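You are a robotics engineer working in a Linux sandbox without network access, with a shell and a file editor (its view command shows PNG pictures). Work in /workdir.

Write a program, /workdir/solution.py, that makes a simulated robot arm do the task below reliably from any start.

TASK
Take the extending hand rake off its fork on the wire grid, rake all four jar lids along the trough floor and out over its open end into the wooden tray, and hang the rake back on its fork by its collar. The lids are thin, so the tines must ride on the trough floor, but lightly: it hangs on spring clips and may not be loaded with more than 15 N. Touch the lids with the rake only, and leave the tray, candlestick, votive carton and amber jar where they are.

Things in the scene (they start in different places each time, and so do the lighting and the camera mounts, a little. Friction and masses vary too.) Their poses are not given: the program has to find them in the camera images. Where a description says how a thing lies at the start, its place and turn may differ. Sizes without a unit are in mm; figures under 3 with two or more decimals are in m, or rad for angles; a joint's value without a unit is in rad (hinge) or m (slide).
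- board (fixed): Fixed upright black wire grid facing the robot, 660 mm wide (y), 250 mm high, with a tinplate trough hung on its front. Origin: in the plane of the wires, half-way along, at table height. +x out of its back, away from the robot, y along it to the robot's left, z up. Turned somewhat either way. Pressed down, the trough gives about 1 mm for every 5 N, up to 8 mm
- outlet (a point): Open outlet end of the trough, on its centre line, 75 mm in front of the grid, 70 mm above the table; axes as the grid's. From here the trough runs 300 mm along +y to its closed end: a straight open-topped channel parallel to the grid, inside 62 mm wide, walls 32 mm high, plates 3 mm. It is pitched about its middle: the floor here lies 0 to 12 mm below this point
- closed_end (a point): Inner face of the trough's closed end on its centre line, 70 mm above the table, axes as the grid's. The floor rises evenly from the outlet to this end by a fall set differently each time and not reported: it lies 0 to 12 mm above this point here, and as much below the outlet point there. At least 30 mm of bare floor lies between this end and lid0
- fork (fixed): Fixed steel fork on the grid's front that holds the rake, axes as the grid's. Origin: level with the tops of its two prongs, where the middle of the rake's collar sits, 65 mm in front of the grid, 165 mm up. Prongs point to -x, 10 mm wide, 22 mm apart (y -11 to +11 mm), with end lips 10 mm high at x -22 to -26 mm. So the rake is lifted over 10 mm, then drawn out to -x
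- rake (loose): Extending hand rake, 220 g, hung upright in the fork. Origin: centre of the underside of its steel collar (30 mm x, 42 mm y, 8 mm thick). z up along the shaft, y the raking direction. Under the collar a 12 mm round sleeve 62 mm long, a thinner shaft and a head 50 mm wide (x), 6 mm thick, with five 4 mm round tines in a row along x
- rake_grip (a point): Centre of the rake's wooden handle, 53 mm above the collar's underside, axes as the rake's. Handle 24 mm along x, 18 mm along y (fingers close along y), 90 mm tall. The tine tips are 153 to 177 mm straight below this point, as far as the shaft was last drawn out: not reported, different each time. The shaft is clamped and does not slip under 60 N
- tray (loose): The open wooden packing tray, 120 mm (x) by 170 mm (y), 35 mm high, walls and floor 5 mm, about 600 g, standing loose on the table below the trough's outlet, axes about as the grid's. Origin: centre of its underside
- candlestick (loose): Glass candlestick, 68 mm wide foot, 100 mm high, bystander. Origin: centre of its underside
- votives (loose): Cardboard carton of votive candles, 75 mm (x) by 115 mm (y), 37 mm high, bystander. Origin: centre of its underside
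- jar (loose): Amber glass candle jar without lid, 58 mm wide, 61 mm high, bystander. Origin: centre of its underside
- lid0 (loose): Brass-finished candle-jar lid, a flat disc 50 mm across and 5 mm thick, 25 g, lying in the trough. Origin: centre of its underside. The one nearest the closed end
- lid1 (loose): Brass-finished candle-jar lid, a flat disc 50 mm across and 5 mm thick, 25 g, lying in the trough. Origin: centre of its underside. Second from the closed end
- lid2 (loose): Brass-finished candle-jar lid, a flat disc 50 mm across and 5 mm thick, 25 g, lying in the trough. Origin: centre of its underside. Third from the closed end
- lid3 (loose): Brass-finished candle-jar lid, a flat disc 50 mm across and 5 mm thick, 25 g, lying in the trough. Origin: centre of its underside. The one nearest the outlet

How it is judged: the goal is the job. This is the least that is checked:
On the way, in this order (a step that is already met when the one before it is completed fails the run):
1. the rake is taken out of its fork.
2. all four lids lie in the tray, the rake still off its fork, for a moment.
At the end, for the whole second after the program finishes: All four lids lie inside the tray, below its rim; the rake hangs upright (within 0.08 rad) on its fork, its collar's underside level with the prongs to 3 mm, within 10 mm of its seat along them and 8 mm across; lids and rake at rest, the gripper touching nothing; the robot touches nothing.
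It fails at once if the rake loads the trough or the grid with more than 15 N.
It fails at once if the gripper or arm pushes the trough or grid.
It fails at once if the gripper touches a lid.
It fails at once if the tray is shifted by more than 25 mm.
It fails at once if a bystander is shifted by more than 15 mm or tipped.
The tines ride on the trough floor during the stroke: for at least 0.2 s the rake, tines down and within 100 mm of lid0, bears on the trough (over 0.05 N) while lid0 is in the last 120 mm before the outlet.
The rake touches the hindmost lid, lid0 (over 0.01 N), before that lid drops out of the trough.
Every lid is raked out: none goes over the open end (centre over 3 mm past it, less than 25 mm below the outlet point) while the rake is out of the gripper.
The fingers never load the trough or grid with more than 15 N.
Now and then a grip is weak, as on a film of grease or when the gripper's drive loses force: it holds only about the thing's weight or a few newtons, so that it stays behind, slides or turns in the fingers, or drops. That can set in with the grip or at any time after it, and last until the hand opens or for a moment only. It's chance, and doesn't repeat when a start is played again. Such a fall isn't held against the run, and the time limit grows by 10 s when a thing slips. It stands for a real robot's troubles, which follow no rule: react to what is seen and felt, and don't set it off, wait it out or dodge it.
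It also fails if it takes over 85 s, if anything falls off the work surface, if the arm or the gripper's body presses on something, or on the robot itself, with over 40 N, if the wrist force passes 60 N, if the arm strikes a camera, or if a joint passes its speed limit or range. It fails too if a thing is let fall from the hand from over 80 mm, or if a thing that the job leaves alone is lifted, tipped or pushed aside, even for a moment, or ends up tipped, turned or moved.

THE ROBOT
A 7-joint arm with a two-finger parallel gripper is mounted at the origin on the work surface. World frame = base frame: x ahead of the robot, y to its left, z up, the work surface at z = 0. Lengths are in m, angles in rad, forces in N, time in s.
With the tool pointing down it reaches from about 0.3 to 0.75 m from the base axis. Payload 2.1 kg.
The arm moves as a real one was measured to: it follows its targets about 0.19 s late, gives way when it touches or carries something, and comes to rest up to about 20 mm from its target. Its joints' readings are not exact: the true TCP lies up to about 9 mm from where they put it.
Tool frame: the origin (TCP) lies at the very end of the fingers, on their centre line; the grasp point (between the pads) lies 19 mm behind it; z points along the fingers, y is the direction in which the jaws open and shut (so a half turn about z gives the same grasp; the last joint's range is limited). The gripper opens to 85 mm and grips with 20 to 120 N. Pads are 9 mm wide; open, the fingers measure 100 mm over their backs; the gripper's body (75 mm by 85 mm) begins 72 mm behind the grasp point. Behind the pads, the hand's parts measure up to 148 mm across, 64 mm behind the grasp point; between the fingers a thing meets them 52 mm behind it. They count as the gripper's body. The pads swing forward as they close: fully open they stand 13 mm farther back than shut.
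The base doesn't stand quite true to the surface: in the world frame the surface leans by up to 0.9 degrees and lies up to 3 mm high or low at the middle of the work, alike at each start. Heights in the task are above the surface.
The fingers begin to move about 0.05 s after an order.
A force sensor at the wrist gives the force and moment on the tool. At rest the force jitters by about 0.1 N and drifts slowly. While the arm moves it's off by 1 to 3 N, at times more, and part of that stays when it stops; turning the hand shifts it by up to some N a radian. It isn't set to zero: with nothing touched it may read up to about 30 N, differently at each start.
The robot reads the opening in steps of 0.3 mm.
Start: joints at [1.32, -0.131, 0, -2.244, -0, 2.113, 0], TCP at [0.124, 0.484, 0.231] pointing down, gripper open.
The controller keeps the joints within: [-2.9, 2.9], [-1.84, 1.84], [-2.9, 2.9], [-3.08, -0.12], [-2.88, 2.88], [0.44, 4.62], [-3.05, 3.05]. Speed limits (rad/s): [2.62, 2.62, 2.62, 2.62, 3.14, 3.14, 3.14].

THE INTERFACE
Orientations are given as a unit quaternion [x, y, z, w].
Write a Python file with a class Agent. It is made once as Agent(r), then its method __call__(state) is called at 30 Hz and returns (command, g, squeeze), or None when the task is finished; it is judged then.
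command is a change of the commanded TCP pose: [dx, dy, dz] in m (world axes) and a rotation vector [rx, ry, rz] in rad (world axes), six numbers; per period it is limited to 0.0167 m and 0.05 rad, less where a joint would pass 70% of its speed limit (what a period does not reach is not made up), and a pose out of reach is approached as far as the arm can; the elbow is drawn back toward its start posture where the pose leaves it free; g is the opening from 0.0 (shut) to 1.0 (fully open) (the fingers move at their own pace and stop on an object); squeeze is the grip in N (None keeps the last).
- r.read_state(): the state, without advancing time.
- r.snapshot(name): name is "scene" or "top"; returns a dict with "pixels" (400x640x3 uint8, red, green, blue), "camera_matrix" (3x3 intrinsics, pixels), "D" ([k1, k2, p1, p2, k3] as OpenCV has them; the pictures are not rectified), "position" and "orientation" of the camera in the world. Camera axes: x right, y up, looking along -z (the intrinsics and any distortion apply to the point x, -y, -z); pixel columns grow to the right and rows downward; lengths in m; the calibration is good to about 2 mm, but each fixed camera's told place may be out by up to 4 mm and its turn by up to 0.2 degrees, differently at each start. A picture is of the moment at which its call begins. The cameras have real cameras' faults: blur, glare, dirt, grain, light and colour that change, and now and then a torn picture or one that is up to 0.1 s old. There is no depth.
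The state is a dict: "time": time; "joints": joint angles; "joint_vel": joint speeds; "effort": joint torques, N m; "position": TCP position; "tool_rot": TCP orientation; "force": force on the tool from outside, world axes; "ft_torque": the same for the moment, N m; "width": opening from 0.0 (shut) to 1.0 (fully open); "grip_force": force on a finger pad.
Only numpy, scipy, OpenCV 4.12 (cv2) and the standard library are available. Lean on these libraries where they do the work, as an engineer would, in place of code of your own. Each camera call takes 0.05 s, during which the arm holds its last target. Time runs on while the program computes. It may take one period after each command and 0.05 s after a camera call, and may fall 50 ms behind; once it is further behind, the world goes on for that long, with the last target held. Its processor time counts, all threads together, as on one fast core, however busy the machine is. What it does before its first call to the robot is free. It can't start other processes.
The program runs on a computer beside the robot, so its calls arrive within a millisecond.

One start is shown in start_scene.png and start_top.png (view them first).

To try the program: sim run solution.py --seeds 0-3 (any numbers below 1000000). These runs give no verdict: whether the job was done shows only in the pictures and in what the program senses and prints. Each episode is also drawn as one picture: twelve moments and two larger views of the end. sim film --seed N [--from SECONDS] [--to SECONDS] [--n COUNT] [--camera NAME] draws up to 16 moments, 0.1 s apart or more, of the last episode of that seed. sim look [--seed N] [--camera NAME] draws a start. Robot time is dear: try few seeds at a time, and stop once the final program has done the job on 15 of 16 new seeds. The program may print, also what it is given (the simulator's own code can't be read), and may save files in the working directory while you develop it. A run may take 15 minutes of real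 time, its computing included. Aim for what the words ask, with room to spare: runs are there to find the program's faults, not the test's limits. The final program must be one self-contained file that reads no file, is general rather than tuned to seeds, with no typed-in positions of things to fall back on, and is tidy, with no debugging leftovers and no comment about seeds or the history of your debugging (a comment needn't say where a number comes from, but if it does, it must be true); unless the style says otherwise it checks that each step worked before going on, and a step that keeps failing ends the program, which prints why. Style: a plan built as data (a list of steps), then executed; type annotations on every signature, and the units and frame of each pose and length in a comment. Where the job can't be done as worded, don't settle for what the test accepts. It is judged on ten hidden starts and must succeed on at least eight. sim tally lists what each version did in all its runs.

View /workdir/start_scene.png

View /workdir/start_top.png

```bash
cd /workdir; ls -la; sim --help; sim run --help; sim look --help; sim film --help; nproc; python3 -V; python3 -c "import matplotlib"
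```

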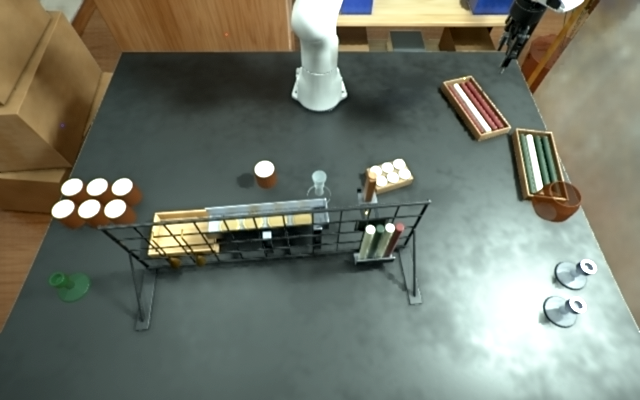

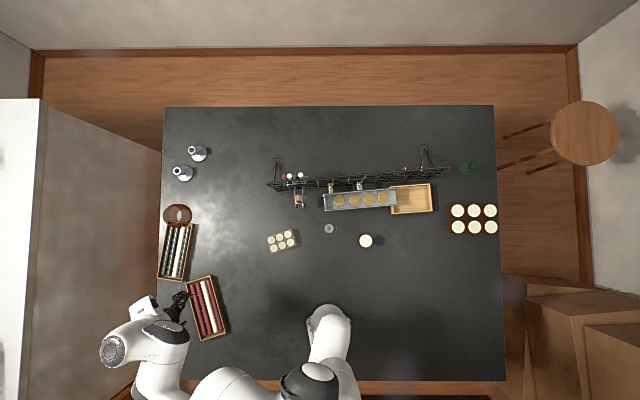

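```text
total 640
drwxr-xr-x  3 agent agent   4096 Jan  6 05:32 .
drwxr-xr-x 23 root  root    4096 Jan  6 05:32 ..
drwxr-xr-x  2 agent agent   4096 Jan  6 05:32 pics
-rw-r--r--  1 agent agent 303637 Jan  1  1970 start_scene.png
-rw-r--r--  1 agent agent 333655 Jan  1  1970 start_top.png
usage: sim [-h] {run,look,film,tally} ...

positional arguments:
  {run,look,film,tally}

options:
  -h, --help            show this help message and exit
usage: sim run [-h] [--seeds SEEDS] [--film] program

positional arguments:
  program

options:
  -h, --help     show this help message and exit
  --seeds SEEDS
  --film
usage: sim look [-h] [--seed SEED] [--camera CAMERA]

options:
  -h, --help       show this help message and exit
  --seed SEED
  --camera CAMERA
usage: sim film [-h] [--seed SEED] [--from START] [--to STOP] [--n N]
                [--camera CAMERA]

options:
  -h, --help       show this help message and exit
  --seed SEED
  --from START
  --to STOP
  --n N
  --camera CAMERA
4
Python 3.13.15
Traceback (most recent call last):
  File "<string>", line 1, in <module>
    import matplotlib
ModuleNotFoundError: No module named 'matplotlib'
```

```bash
cd /workdir; mkdir -p data; cat > grab.py <<'E'
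import numpy as np, pickle, glob
class Agent:
    def __init__(s,r): s.r=r
    def __call__(s,st):
        d={'top':[], 'scene':[], 'st':st}
        for i in range(5):
            for n in ('top','scene'): d[n].append(s.r.snapshot(n))
        k=len(glob.glob('data/g*.pkl'))
        pickle.dump(d,open(f'data/g{k}.pkl','wb'))
        print(k,st)
        for n in ('top','scene'): print({a:b for a,b in d[n][0].items() if a!='pixels'})
        return None
E
time sim run grab.py --seeds 0-1; ls data pics; sim look --seed 0 --camera x
```

```text
seed 0: ran (1.8 s)
  peaks (forces smoothed over 0.04 s; joint_speed as a share of its limit): {'wrist_N': 0.04, 'joint_speed': 0.0}
  printed:
    1 {'time': 0.0, 'joints': array([ 1.31999880e+00, -1.26957449e-01,  2.23584045e-05, -2.24303560e+00,
           -5.90601308e-09,  2.11268595e+00,  1.93361271e-06]), 'joint_vel': array([-0.00319132, -0.00107411, -0.00259532,  0.00050955,  0.00183509,
            0.00420836,  0.00038414]), 'effort': array([ -0.20467462, -27.04476718,  -0.31992459,  23.44529328,
             0.67874216,   2.49583688,  -0.05429668]), 'position': array([0.12405662, 0.48427721, 0.22955068]), 'tool_rot': array([ 0.78998526,  0.61312349, -0.00133903,  0.00104104]), 'force': array([  6.43616795,  12.4630952 , -20.88160231]), 'ft_torque': array([ 0.32708602, -0.40476108, -0.14309034]), 'grip_force': 0.0, 'width': 1.0002927400468384}
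    {'camera_matrix': array([[290.1       ,   0.        , 326.88333333],
           [  0.        , 290.1       , 200.46666667],
           [  0.        ,   0.        ,   1.        ]]), 'D': array([0., 0., 0., 0., 0.]), 'position': array([ 4.12243627e-01, -1.74832050e-05,  1.28163098e+00]), 'orientation': array([-0.02724288,  0.03167116,  0.70848002, -0.70449331])}
    {'camera_matrix': array([[355.48888889,   0.        , 319.5       ],
           [  0.        , 355.48888889, 199.5       ],
           [  0.        ,   0.        ,   1.        ]]), 'D': array([-0.05,  0.06,  0.  ,  0.  ,  0.  ]), 'position': array([ 0.93460099, -0.00741471,  0.91401791]), 'orientation': array([0.18319335, 0.17716136, 0.67225317, 0.69507534])}
seed 1: ran (1.8 s)
  peaks (forces smoothed over 0.04 s; joint_speed as a share of its limit): {'wrist_N': 0.04, 'joint_speed': 0.0}
  printed:
    0 {'time': 0.0, 'joints': array([ 1.32000007e+00, -1.26956284e-01,  2.05852309e-05, -2.24303687e+00,
            3.53267769e-07,  2.11268931e+00, -5.79534536e-07]), 'joint_vel': array([-2.74763949e-03,  5.26656876e-05,  3.19330281e-03,  3.13431777e-03,
            2.21594421e-03,  1.90532908e-03,  1.25338434e-03]), 'effort': array([ -0.20140589, -27.02044475,  -0.30823191,  23.47424642,
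             0.70040828,   2.5051784 ,  -0.05467751]), 'position': array([0.12405685, 0.48427751, 0.22954982]), 'tool_rot': array([ 0.78998469,  0.61312422, -0.00133882,  0.00104055]), 'force': array([  1.88159415, -11.81528118,  -5.38281872]), 'ft_torque': array([-0.13591476,  0.02459595, -0.12150728]), 'grip_force': 0.0, 'width': 1.0002927400468384}
    {'camera_matrix': array([[290.1       ,   0.        , 326.88333333],
           [  0.        , 290.1       , 200.46666667],
           [  0.        ,   0.        ,   1.        ]]), 'D': array([0., 0., 0., 0., 0.]), 'position': array([0.3973875 , 0.00988557, 1.30435738]), 'orientation': array([-0.03159613,  0.0340082 ,  0.71339176, -0.69922623])}
    {'camera_matrix': array([[355.48888889,   0.        , 319.5       ],
           [  0.        , 355.48888889, 199.5       ],
           [  0.        ,   0.        ,   1.        ]]), 'D': array([-0.05,  0.06,  0.  ,  0.  ,  0.  ]), 'position': array([ 0.93624605, -0.0295499 ,  0.87762801]), 'orientation': array([0.19789459, 0.17762876, 0.64525847, 0.7161894 ])}
2 run
data:
g0.pkl
g1.pkl

pics:

real	0m7.374s
user	0m0.034s
sys	0m0.004s
refused: cameras: scene, top
```

```bash
cd /workdir; rm data/*; cat > grab.py <<'E'
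import numpy as np, pickle, glob
class Agent:
    def __init__(s,r): s.r=r
    def __call__(s,st):
        d={'top':[], 'scene':[], 'st':st}
        for i in range(5):
            for n in ('top','scene'): d[n].append(s.r.snapshot(n))
        k='%05d'%(int(abs(d['top'][0]['position'][0])*1e7)%100000)
        pickle.dump(d,open(f'data/k{k}.pkl','wb'))
        print('KEY',k)
        return None
E
sim run grab.py --seeds 0-15 > grab.log; python3 - <<'E'
import re,os
t=open('grab.log').read()
for s,k in re.findall(r'seed (\d+):.*?KEY (\d+)',t,re.S): os.rename(f'data/k{k}.pkl',f'data/s{s}.pkl')
E
ls data pics; sim look --seed 0 --camera top; tail -5 grab.log
```

```text
data:
s0.pkl
s1.pkl
s10.pkl
s11.pkl
s12.pkl
s13.pkl
s14.pkl
s15.pkl
s2.pkl
s3.pkl
s4.pkl
s5.pkl
s6.pkl
s7.pkl
s8.pkl
s9.pkl

pics:
picture: /workdir/pics/look_2.png
seed 15: ran (1.8 s)
  peaks (forces smoothed over 0.04 s; joint_speed as a share of its limit): {'wrist_N': 0.04, 'joint_speed': 0.0}
  printed:
    KEY 26993
16 run
```

```bash
cd /workdir; cat > util.py <<'E'
import numpy as np, pickle, cv2
from scipy.spatial.transform import Rotation as R
def load(s): return pickle.load(open(f'data/s{s}.pkl','rb'))
def proj(c,P):
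    P=np.asarray(P,float); sh=P.shape[:-1]
    q=(P.reshape(-1,3)-c['position'])@R.from_quat(c['orientation']).as_matrix()
    x=q[:,0]/-q[:,2]; y=-q[:,1]/-q[:,2]
    r2=x*x+y*y; D=c['D']; f=1+D[0]*r2+D[1]*r2*r2
    K=c['camera_matrix']
    return np.stack([K[0,0]*x*f+K[0,2],K[1,1]*y*f+K[1,2]],-1).reshape(sh+(2,))
def avg(d,n): return np.mean([c['pixels'] for c in d[n]],0).astype(np.float32)
def save(n,im): cv2.imwrite(n,np.clip(im,0,255).astype(np.uint8)[...,::-1])
E
python3 - <<'E'
from util import *
import cv2
print(cv2.imread('pics/look_2.png').shape)
for s in (0,1):
    d=load(s)
    a=avg(d,'top')[130:260,240:480]; b=avg(d,'scene')[140:320,90:450]
    save(f'pics/z{s}.png',np.vstack([cv2.resize(a,None,fx=6,fy=6,interpolation=cv2.INTER_CUBIC),cv2.resize(b,None,fx=4,fy=4,interpolation=cv2.INTER_CUBIC)]))
ims=[]
for s in range(16):
    d=load(s); ims.append(cv2.resize(d['top'][0]['pixels'][130:270,220:480],None,fx=1.8,fy=1.8,interpolation=cv2.INTER_CUBIC))
save('pics/all.png',np.vstack([np.hstack(ims[i*4:i*4+4]) for i in range(4)]))
ims=[]
for s in range(16):
    d=load(s); ims.append(cv2.resize(d['scene'][0]['pixels'][120:360,60:520],None,fx=1,fy=1,interpolation=cv2.INTER_CUBIC))
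save('pics/all2.png',np.vstack([np.hstack(ims[i*4:i*4+4]) for i in range(4)]))
E
```

View /workdir/pics/z0.png

View /workdir/pics/z1.png

View /workdir/pics/all.png

View /workdir/pics/all2.png

```text
(400, 640, 3)
```

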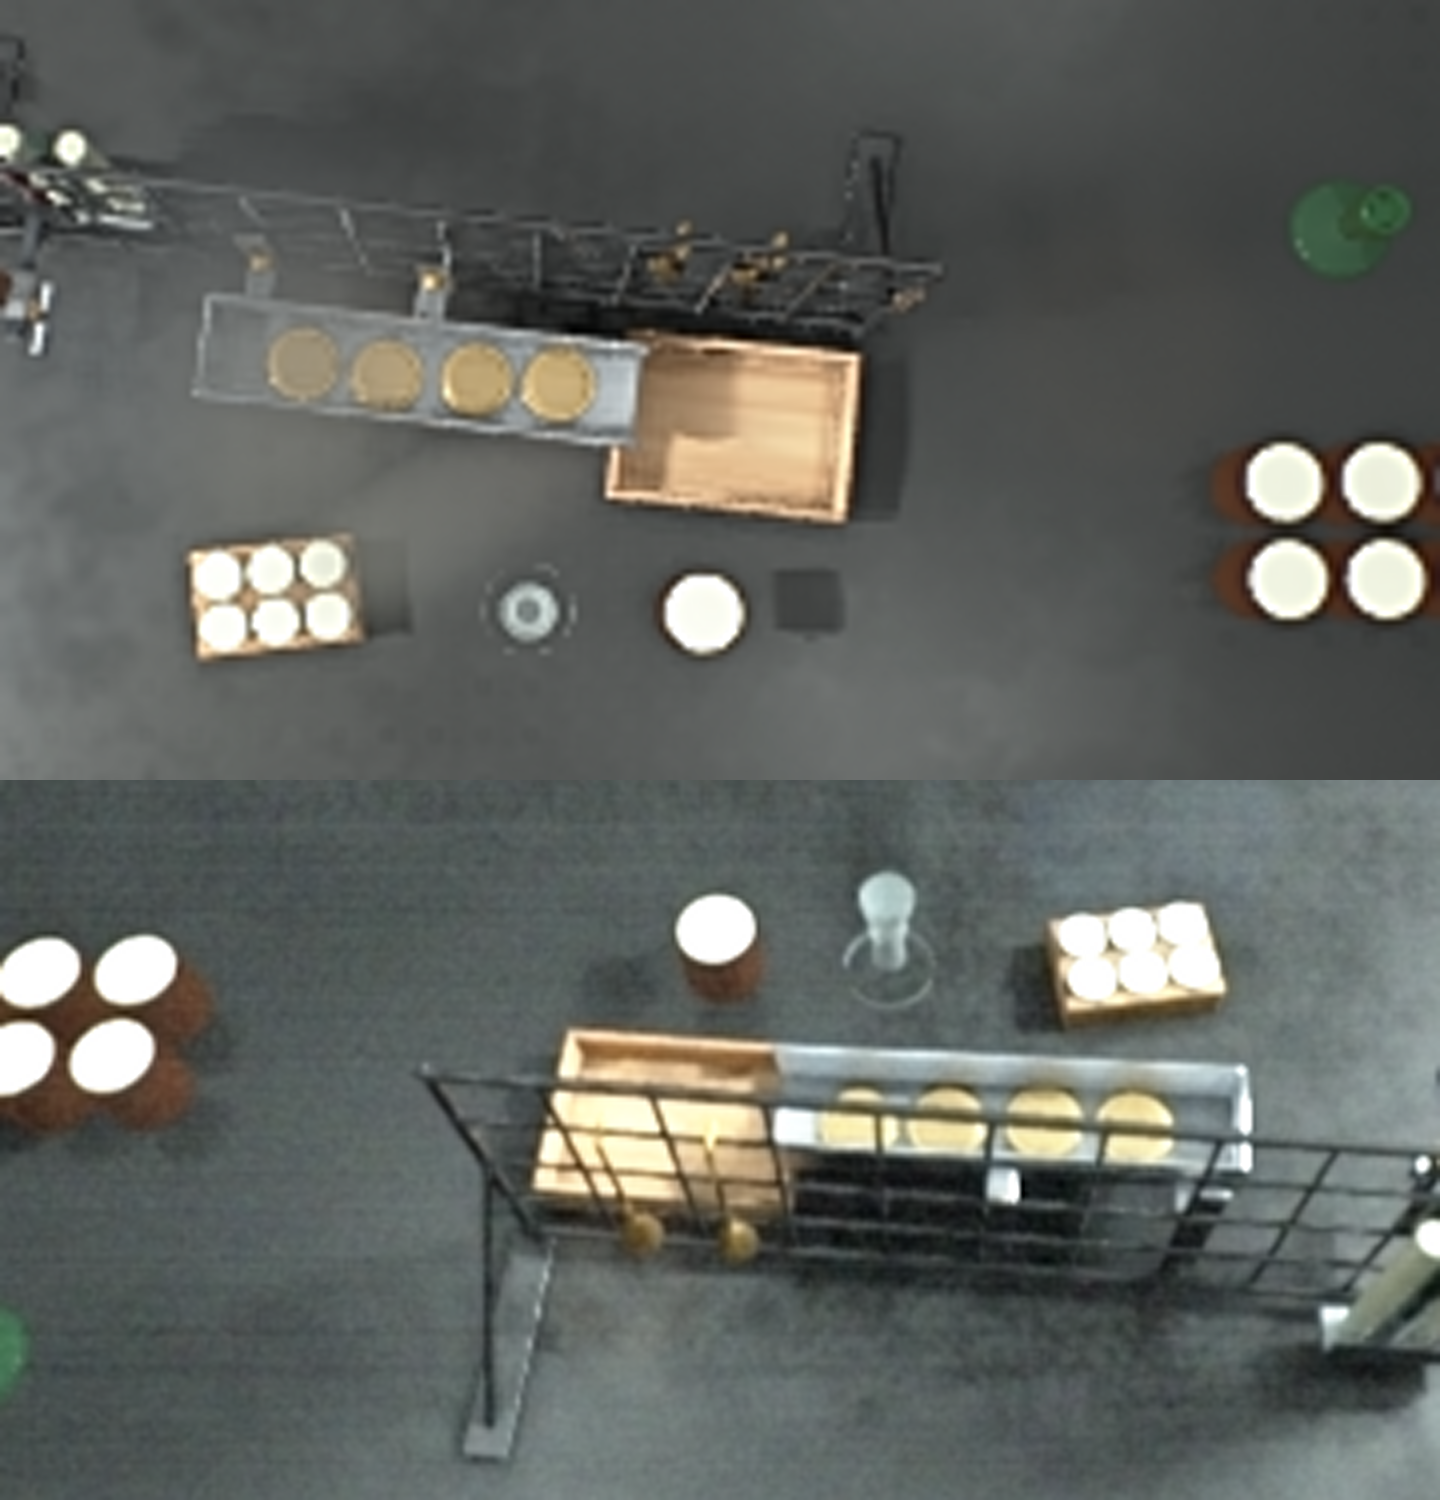

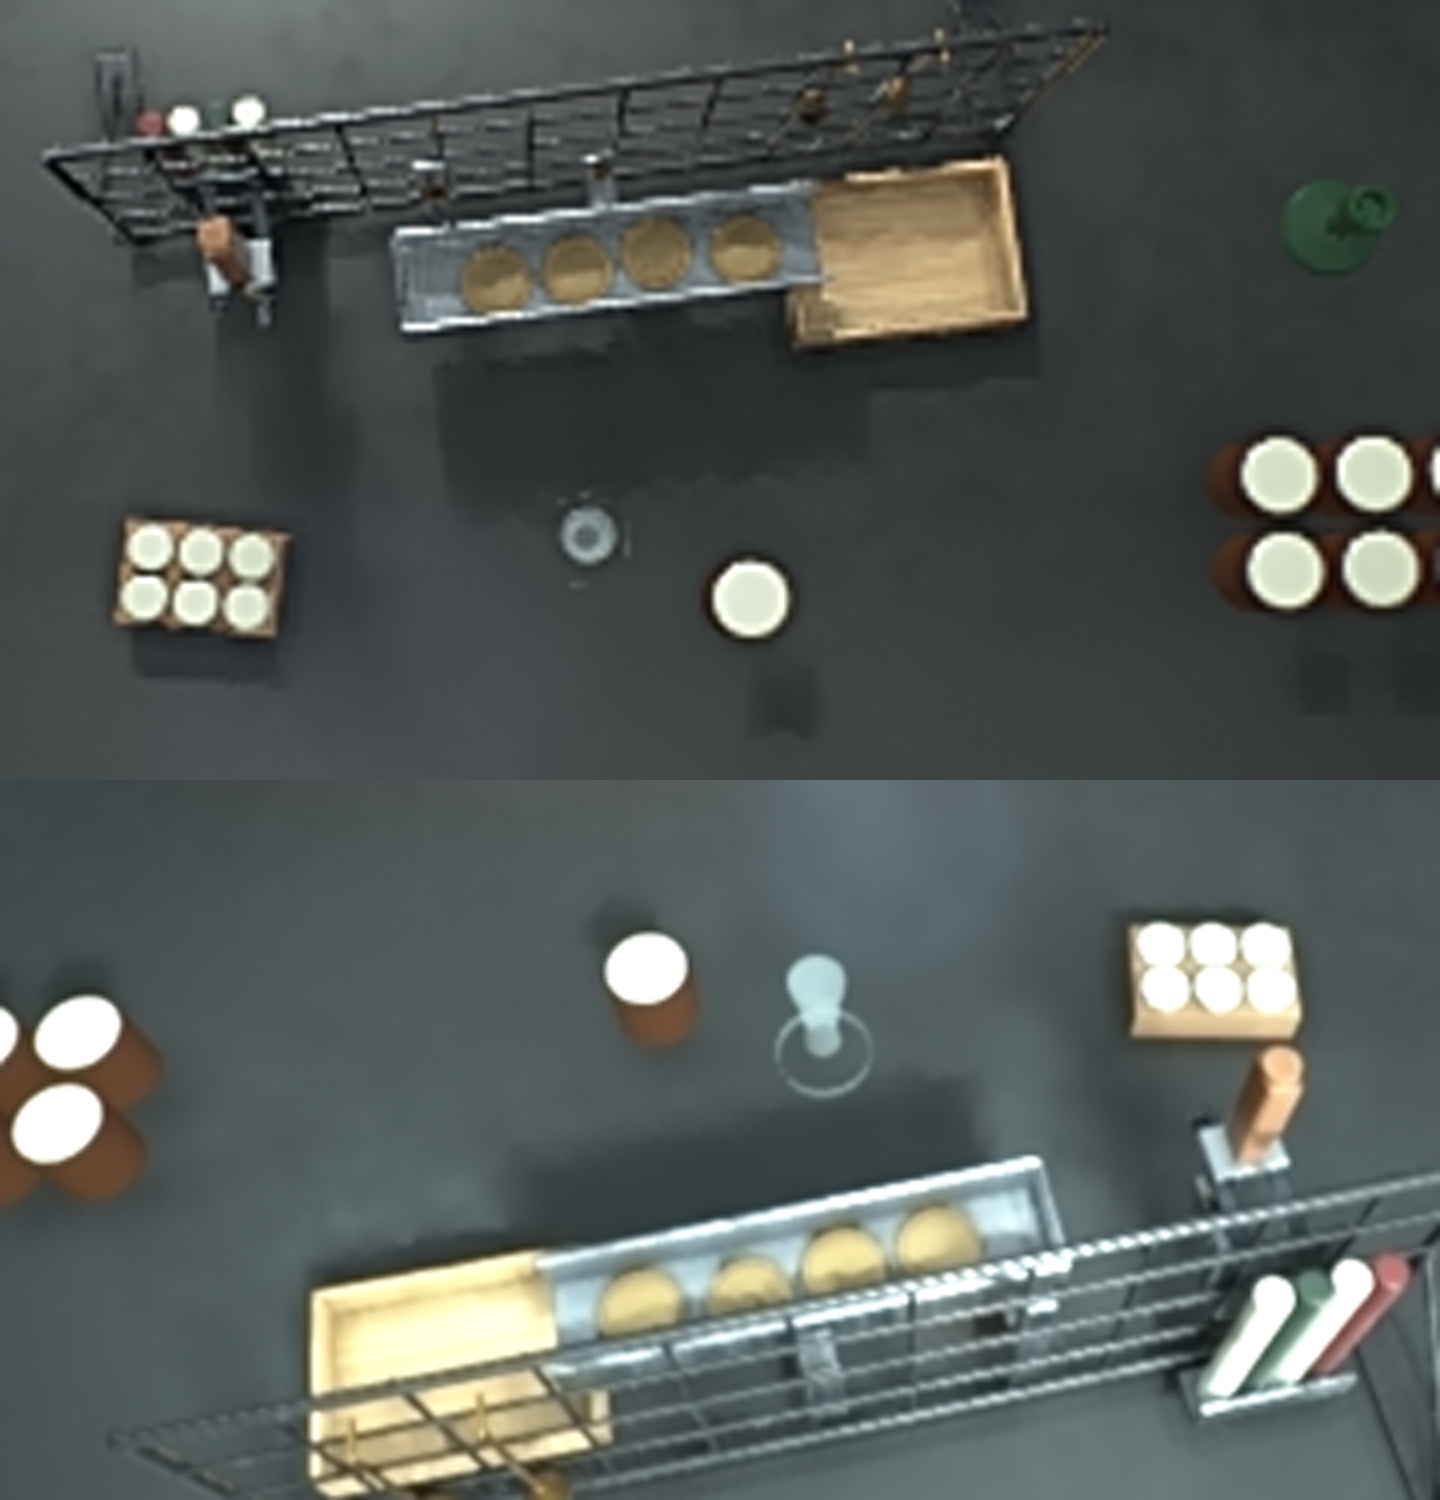

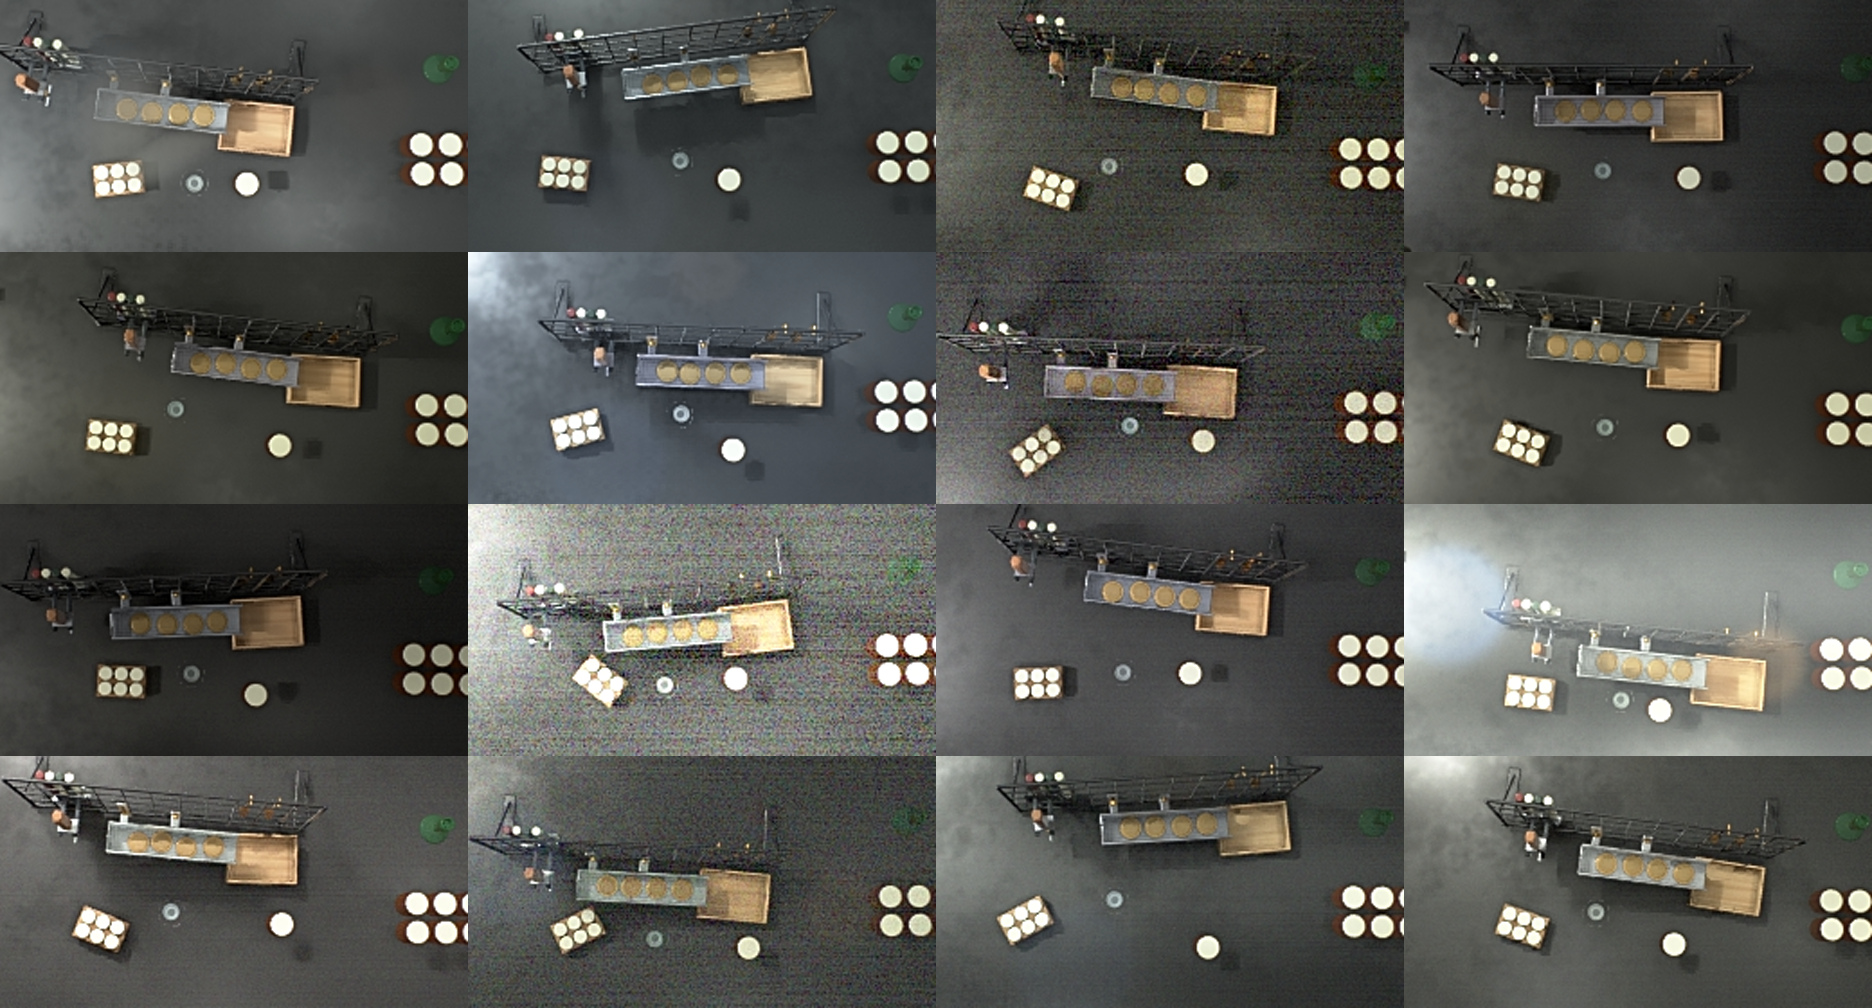

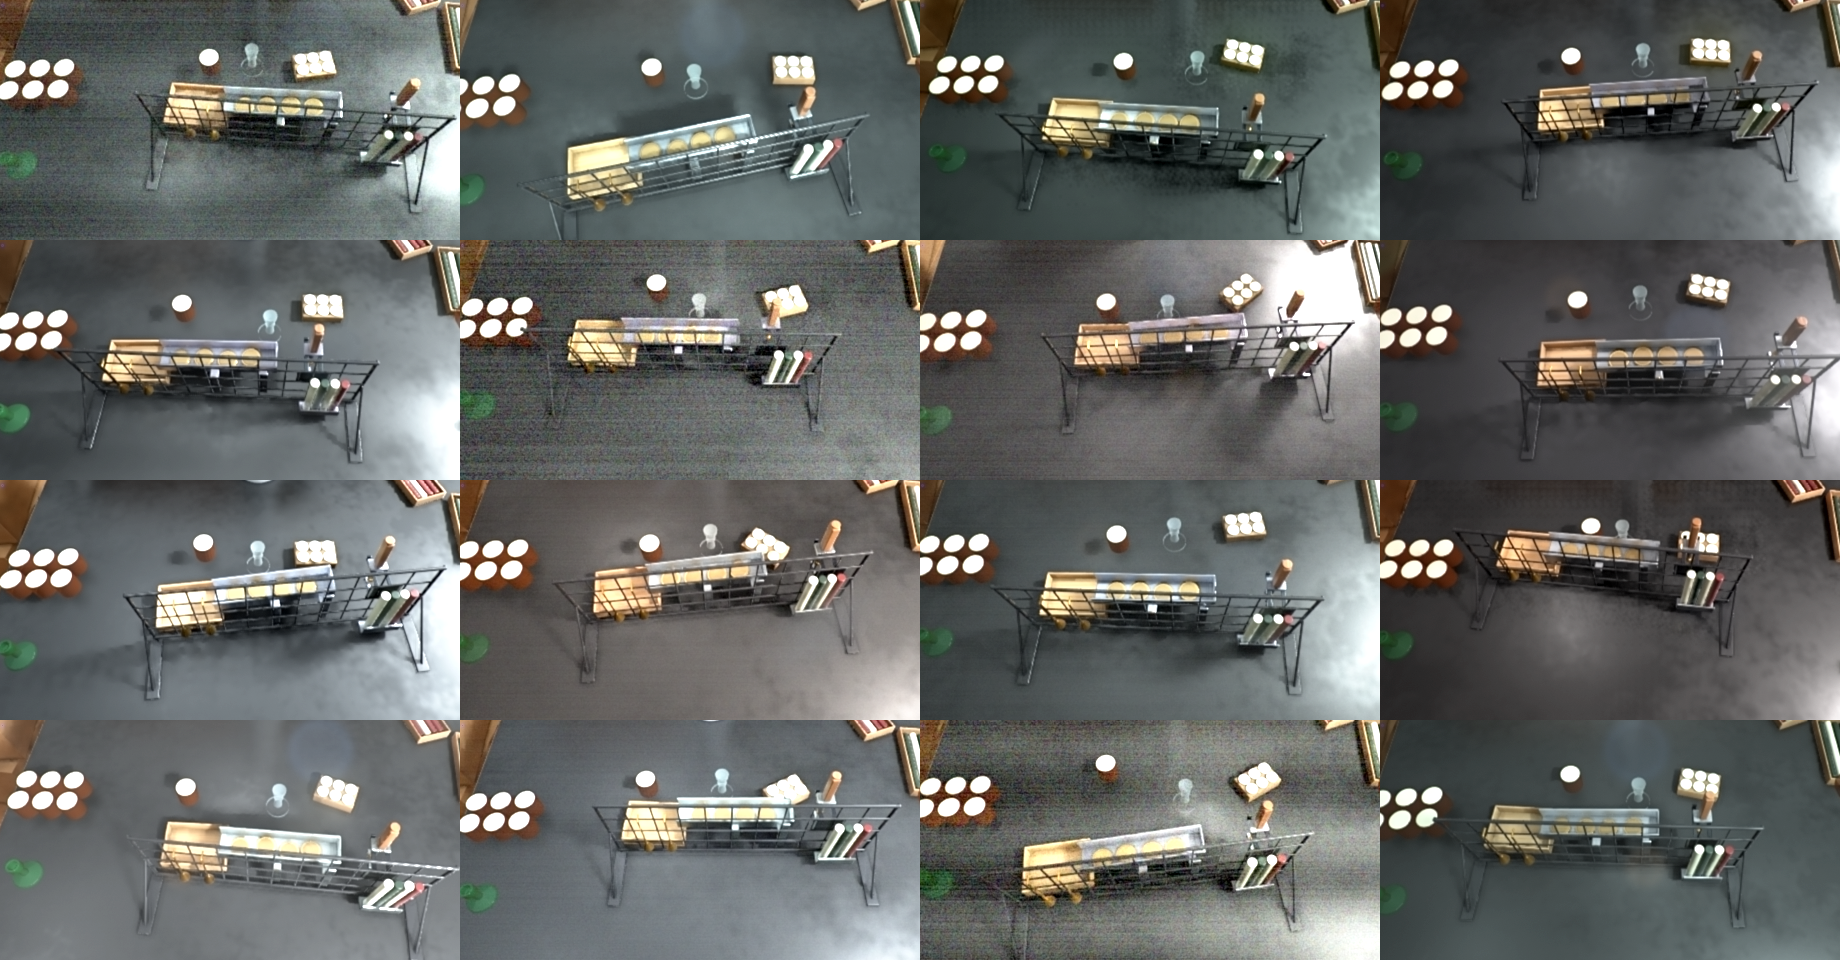

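```bash
cd /workdir; cat > p1.py <<'E'
from util import *
import itertools, time
from scipy import ndimage as ndi, optimize as opt
def med(d,n): return np.mean(np.sort(np.array([c['pixels'] for c in d[n]]),0)[1:-1],0).astype(np.float32)
def samp(c,im,P):
    uv=proj(c,P).astype(np.float32)
    return cv2.remap(im,uv[...,0],uv[...,1],cv2.INTER_CUBIC,borderMode=cv2.BORDER_REPLICATE)
def lids(c,im):
    st=.002
    X,Y=np.meshgrid(np.arange(.3,.8,st),np.arange(-.45,.45,st),indexing='ij')
    o=samp(c,im,np.stack([X,Y,X*0+.075],-1))
    L=np.log(np.maximum(cv2.GaussianBlur(o,(0,0),1),0)+15)
    yel=(L[...,0]+L[...,1])/2-L[...,2]
    r=np.hypot(*np.mgrid[-16:17,-16:17])*st; ang=np.arctan2(*np.mgrid[-16:17,-16:17])
    ins=(r<.021).astype(np.float32); ins/=ins.sum()
    a=cv2.filter2D(yel,-1,ins)
    outs=[]
    for k in range(4):
        m=((r>.026)&(r<.031)&(np.cos(ang-k*np.pi/2-np.pi/4)>.707)).astype(np.float32); outs.append(cv2.filter2D(yel,-1,m/m.sum()))
    sc=a-np.max(outs,0)
    pk=np.argwhere((sc==ndi.maximum_filter(sc,17))&(sc>.03))
    pk=sorted(pk,key=lambda p:-sc[tuple(p)])[:10]
    return [(X[tuple(p)],Y[tuple(p)],sc[tuple(p)]) for p in pk]
if __name__=='__main__':
  for s in range(16):
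    d=load(s); print(s,np.round(lids(d['top'][0],med(d,'top'))[:7],3).tolist())
E
python3 p1.py
```

```text
0 [[0.542, -0.032, 0.242], [0.544, 0.024, 0.241], [0.548, 0.088, 0.193], [0.62, 0.382, 0.172], [0.556, 0.146, 0.124], [0.634, -0.112, 0.11], [0.616, -0.174, 0.08]]
1 [[0.634, -0.156, 0.305], [0.616, 0.022, 0.297], [0.622, -0.036, 0.288], [0.634, -0.092, 0.285], [0.644, 0.218, 0.174], [0.746, -0.268, 0.107], [0.738, -0.206, 0.081]]
2 [[0.6, -0.102, 0.285], [0.596, -0.168, 0.273], [0.67, 0.168, 0.214], [0.608, -0.04, 0.207], [0.612, 0.01, 0.199], [0.672, -0.296, 0.175], [0.68, -0.236, 0.157]]
3 [[0.534, -0.086, 0.315], [0.53, 0.096, 0.307], [0.534, -0.022, 0.286], [0.534, 0.036, 0.283], [0.552, 0.282, 0.193], [0.624, -0.202, 0.172], [0.48, -0.122, 0.142]]
4 [[0.556, -0.004, 0.326], [0.546, -0.124, 0.322], [0.544, -0.186, 0.317], [0.558, -0.064, 0.314], [0.62, 0.162, 0.211], [0.622, -0.32, 0.171], [0.368, 0.142, 0.108]]
5 [[0.514, -0.192, 0.279], [0.516, -0.132, 0.279], [0.516, -0.072, 0.235], [0.522, -0.022, 0.203], [0.562, 0.136, 0.191], [0.596, 0.014, 0.122], [0.456, -0.23, 0.108]]
6 [[0.5, 0.054, 0.326], [0.504, -0.066, 0.318], [0.508, 0.116, 0.317], [0.504, -0.004, 0.305], [0.53, 0.32, 0.217], [0.3, 0.202, 0.074], [0.638, 0.36, 0.071]]
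7 [[0.578, 0.05, 0.266], [0.574, -0.01, 0.26], [0.578, -0.068, 0.241], [0.586, 0.114, 0.239], [0.64, 0.352, 0.186], [0.67, -0.146, 0.168], [0.656, -0.192, 0.16]]
8 [[0.524, 0.11, 0.359], [0.524, 0.046, 0.357], [0.534, -0.07, 0.352], [0.526, -0.014, 0.341], [0.538, 0.31, 0.196], [0.636, 0.344, 0.109], [0.486, -0.114, 0.079]]
9 [[0.522, -0.052, 0.262], [0.524, -0.112, 0.24], [0.51, 0.066, 0.237], [0.518, 0.008, 0.228], [0.526, 0.308, 0.114], [0.578, 0.106, 0.095], [0.566, -0.214, 0.08]]
10 [[0.574, -0.094, 0.305], [0.582, -0.036, 0.302], [0.568, -0.154, 0.297], [0.582, 0.03, 0.293], [0.642, 0.256, 0.212], [0.51, -0.188, 0.19], [0.654, -0.292, 0.168]]
11 [[0.424, -0.068, 0.195], [0.42, -0.128, 0.185], [0.418, -0.186, 0.183], [0.438, -0.008, 0.182], [0.47, 0.154, 0.13], [0.354, -0.222, 0.064], [0.51, 0.016, 0.05]]
12 [[0.598, 0.01, 0.31], [0.6, -0.054, 0.285], [0.608, 0.122, 0.255], [0.61, 0.07, 0.241], [0.662, 0.308, 0.168], [0.688, 0.158, 0.125], [0.688, -0.194, 0.115]]
13 [[0.492, -0.044, 0.26], [0.496, 0.016, 0.256], [0.5, 0.076, 0.24], [0.504, 0.13, 0.22], [0.528, 0.314, 0.161], [0.586, -0.188, 0.075], [0.566, 0.174, 0.072]]
14 [[0.626, -0.128, 0.281], [0.634, -0.184, 0.263], [0.62, -0.006, 0.261], [0.624, -0.064, 0.247], [0.64, 0.212, 0.197], [0.682, 0.038, 0.103], [0.728, -0.236, 0.09]]
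15 [[0.544, -0.068, 0.293], [0.536, -0.124, 0.291], [0.528, -0.186, 0.278], [0.548, -0.004, 0.271], [0.604, 0.176, 0.196], [0.614, -0.256, 0.127], [0.622, 0.022, 0.112]]
```

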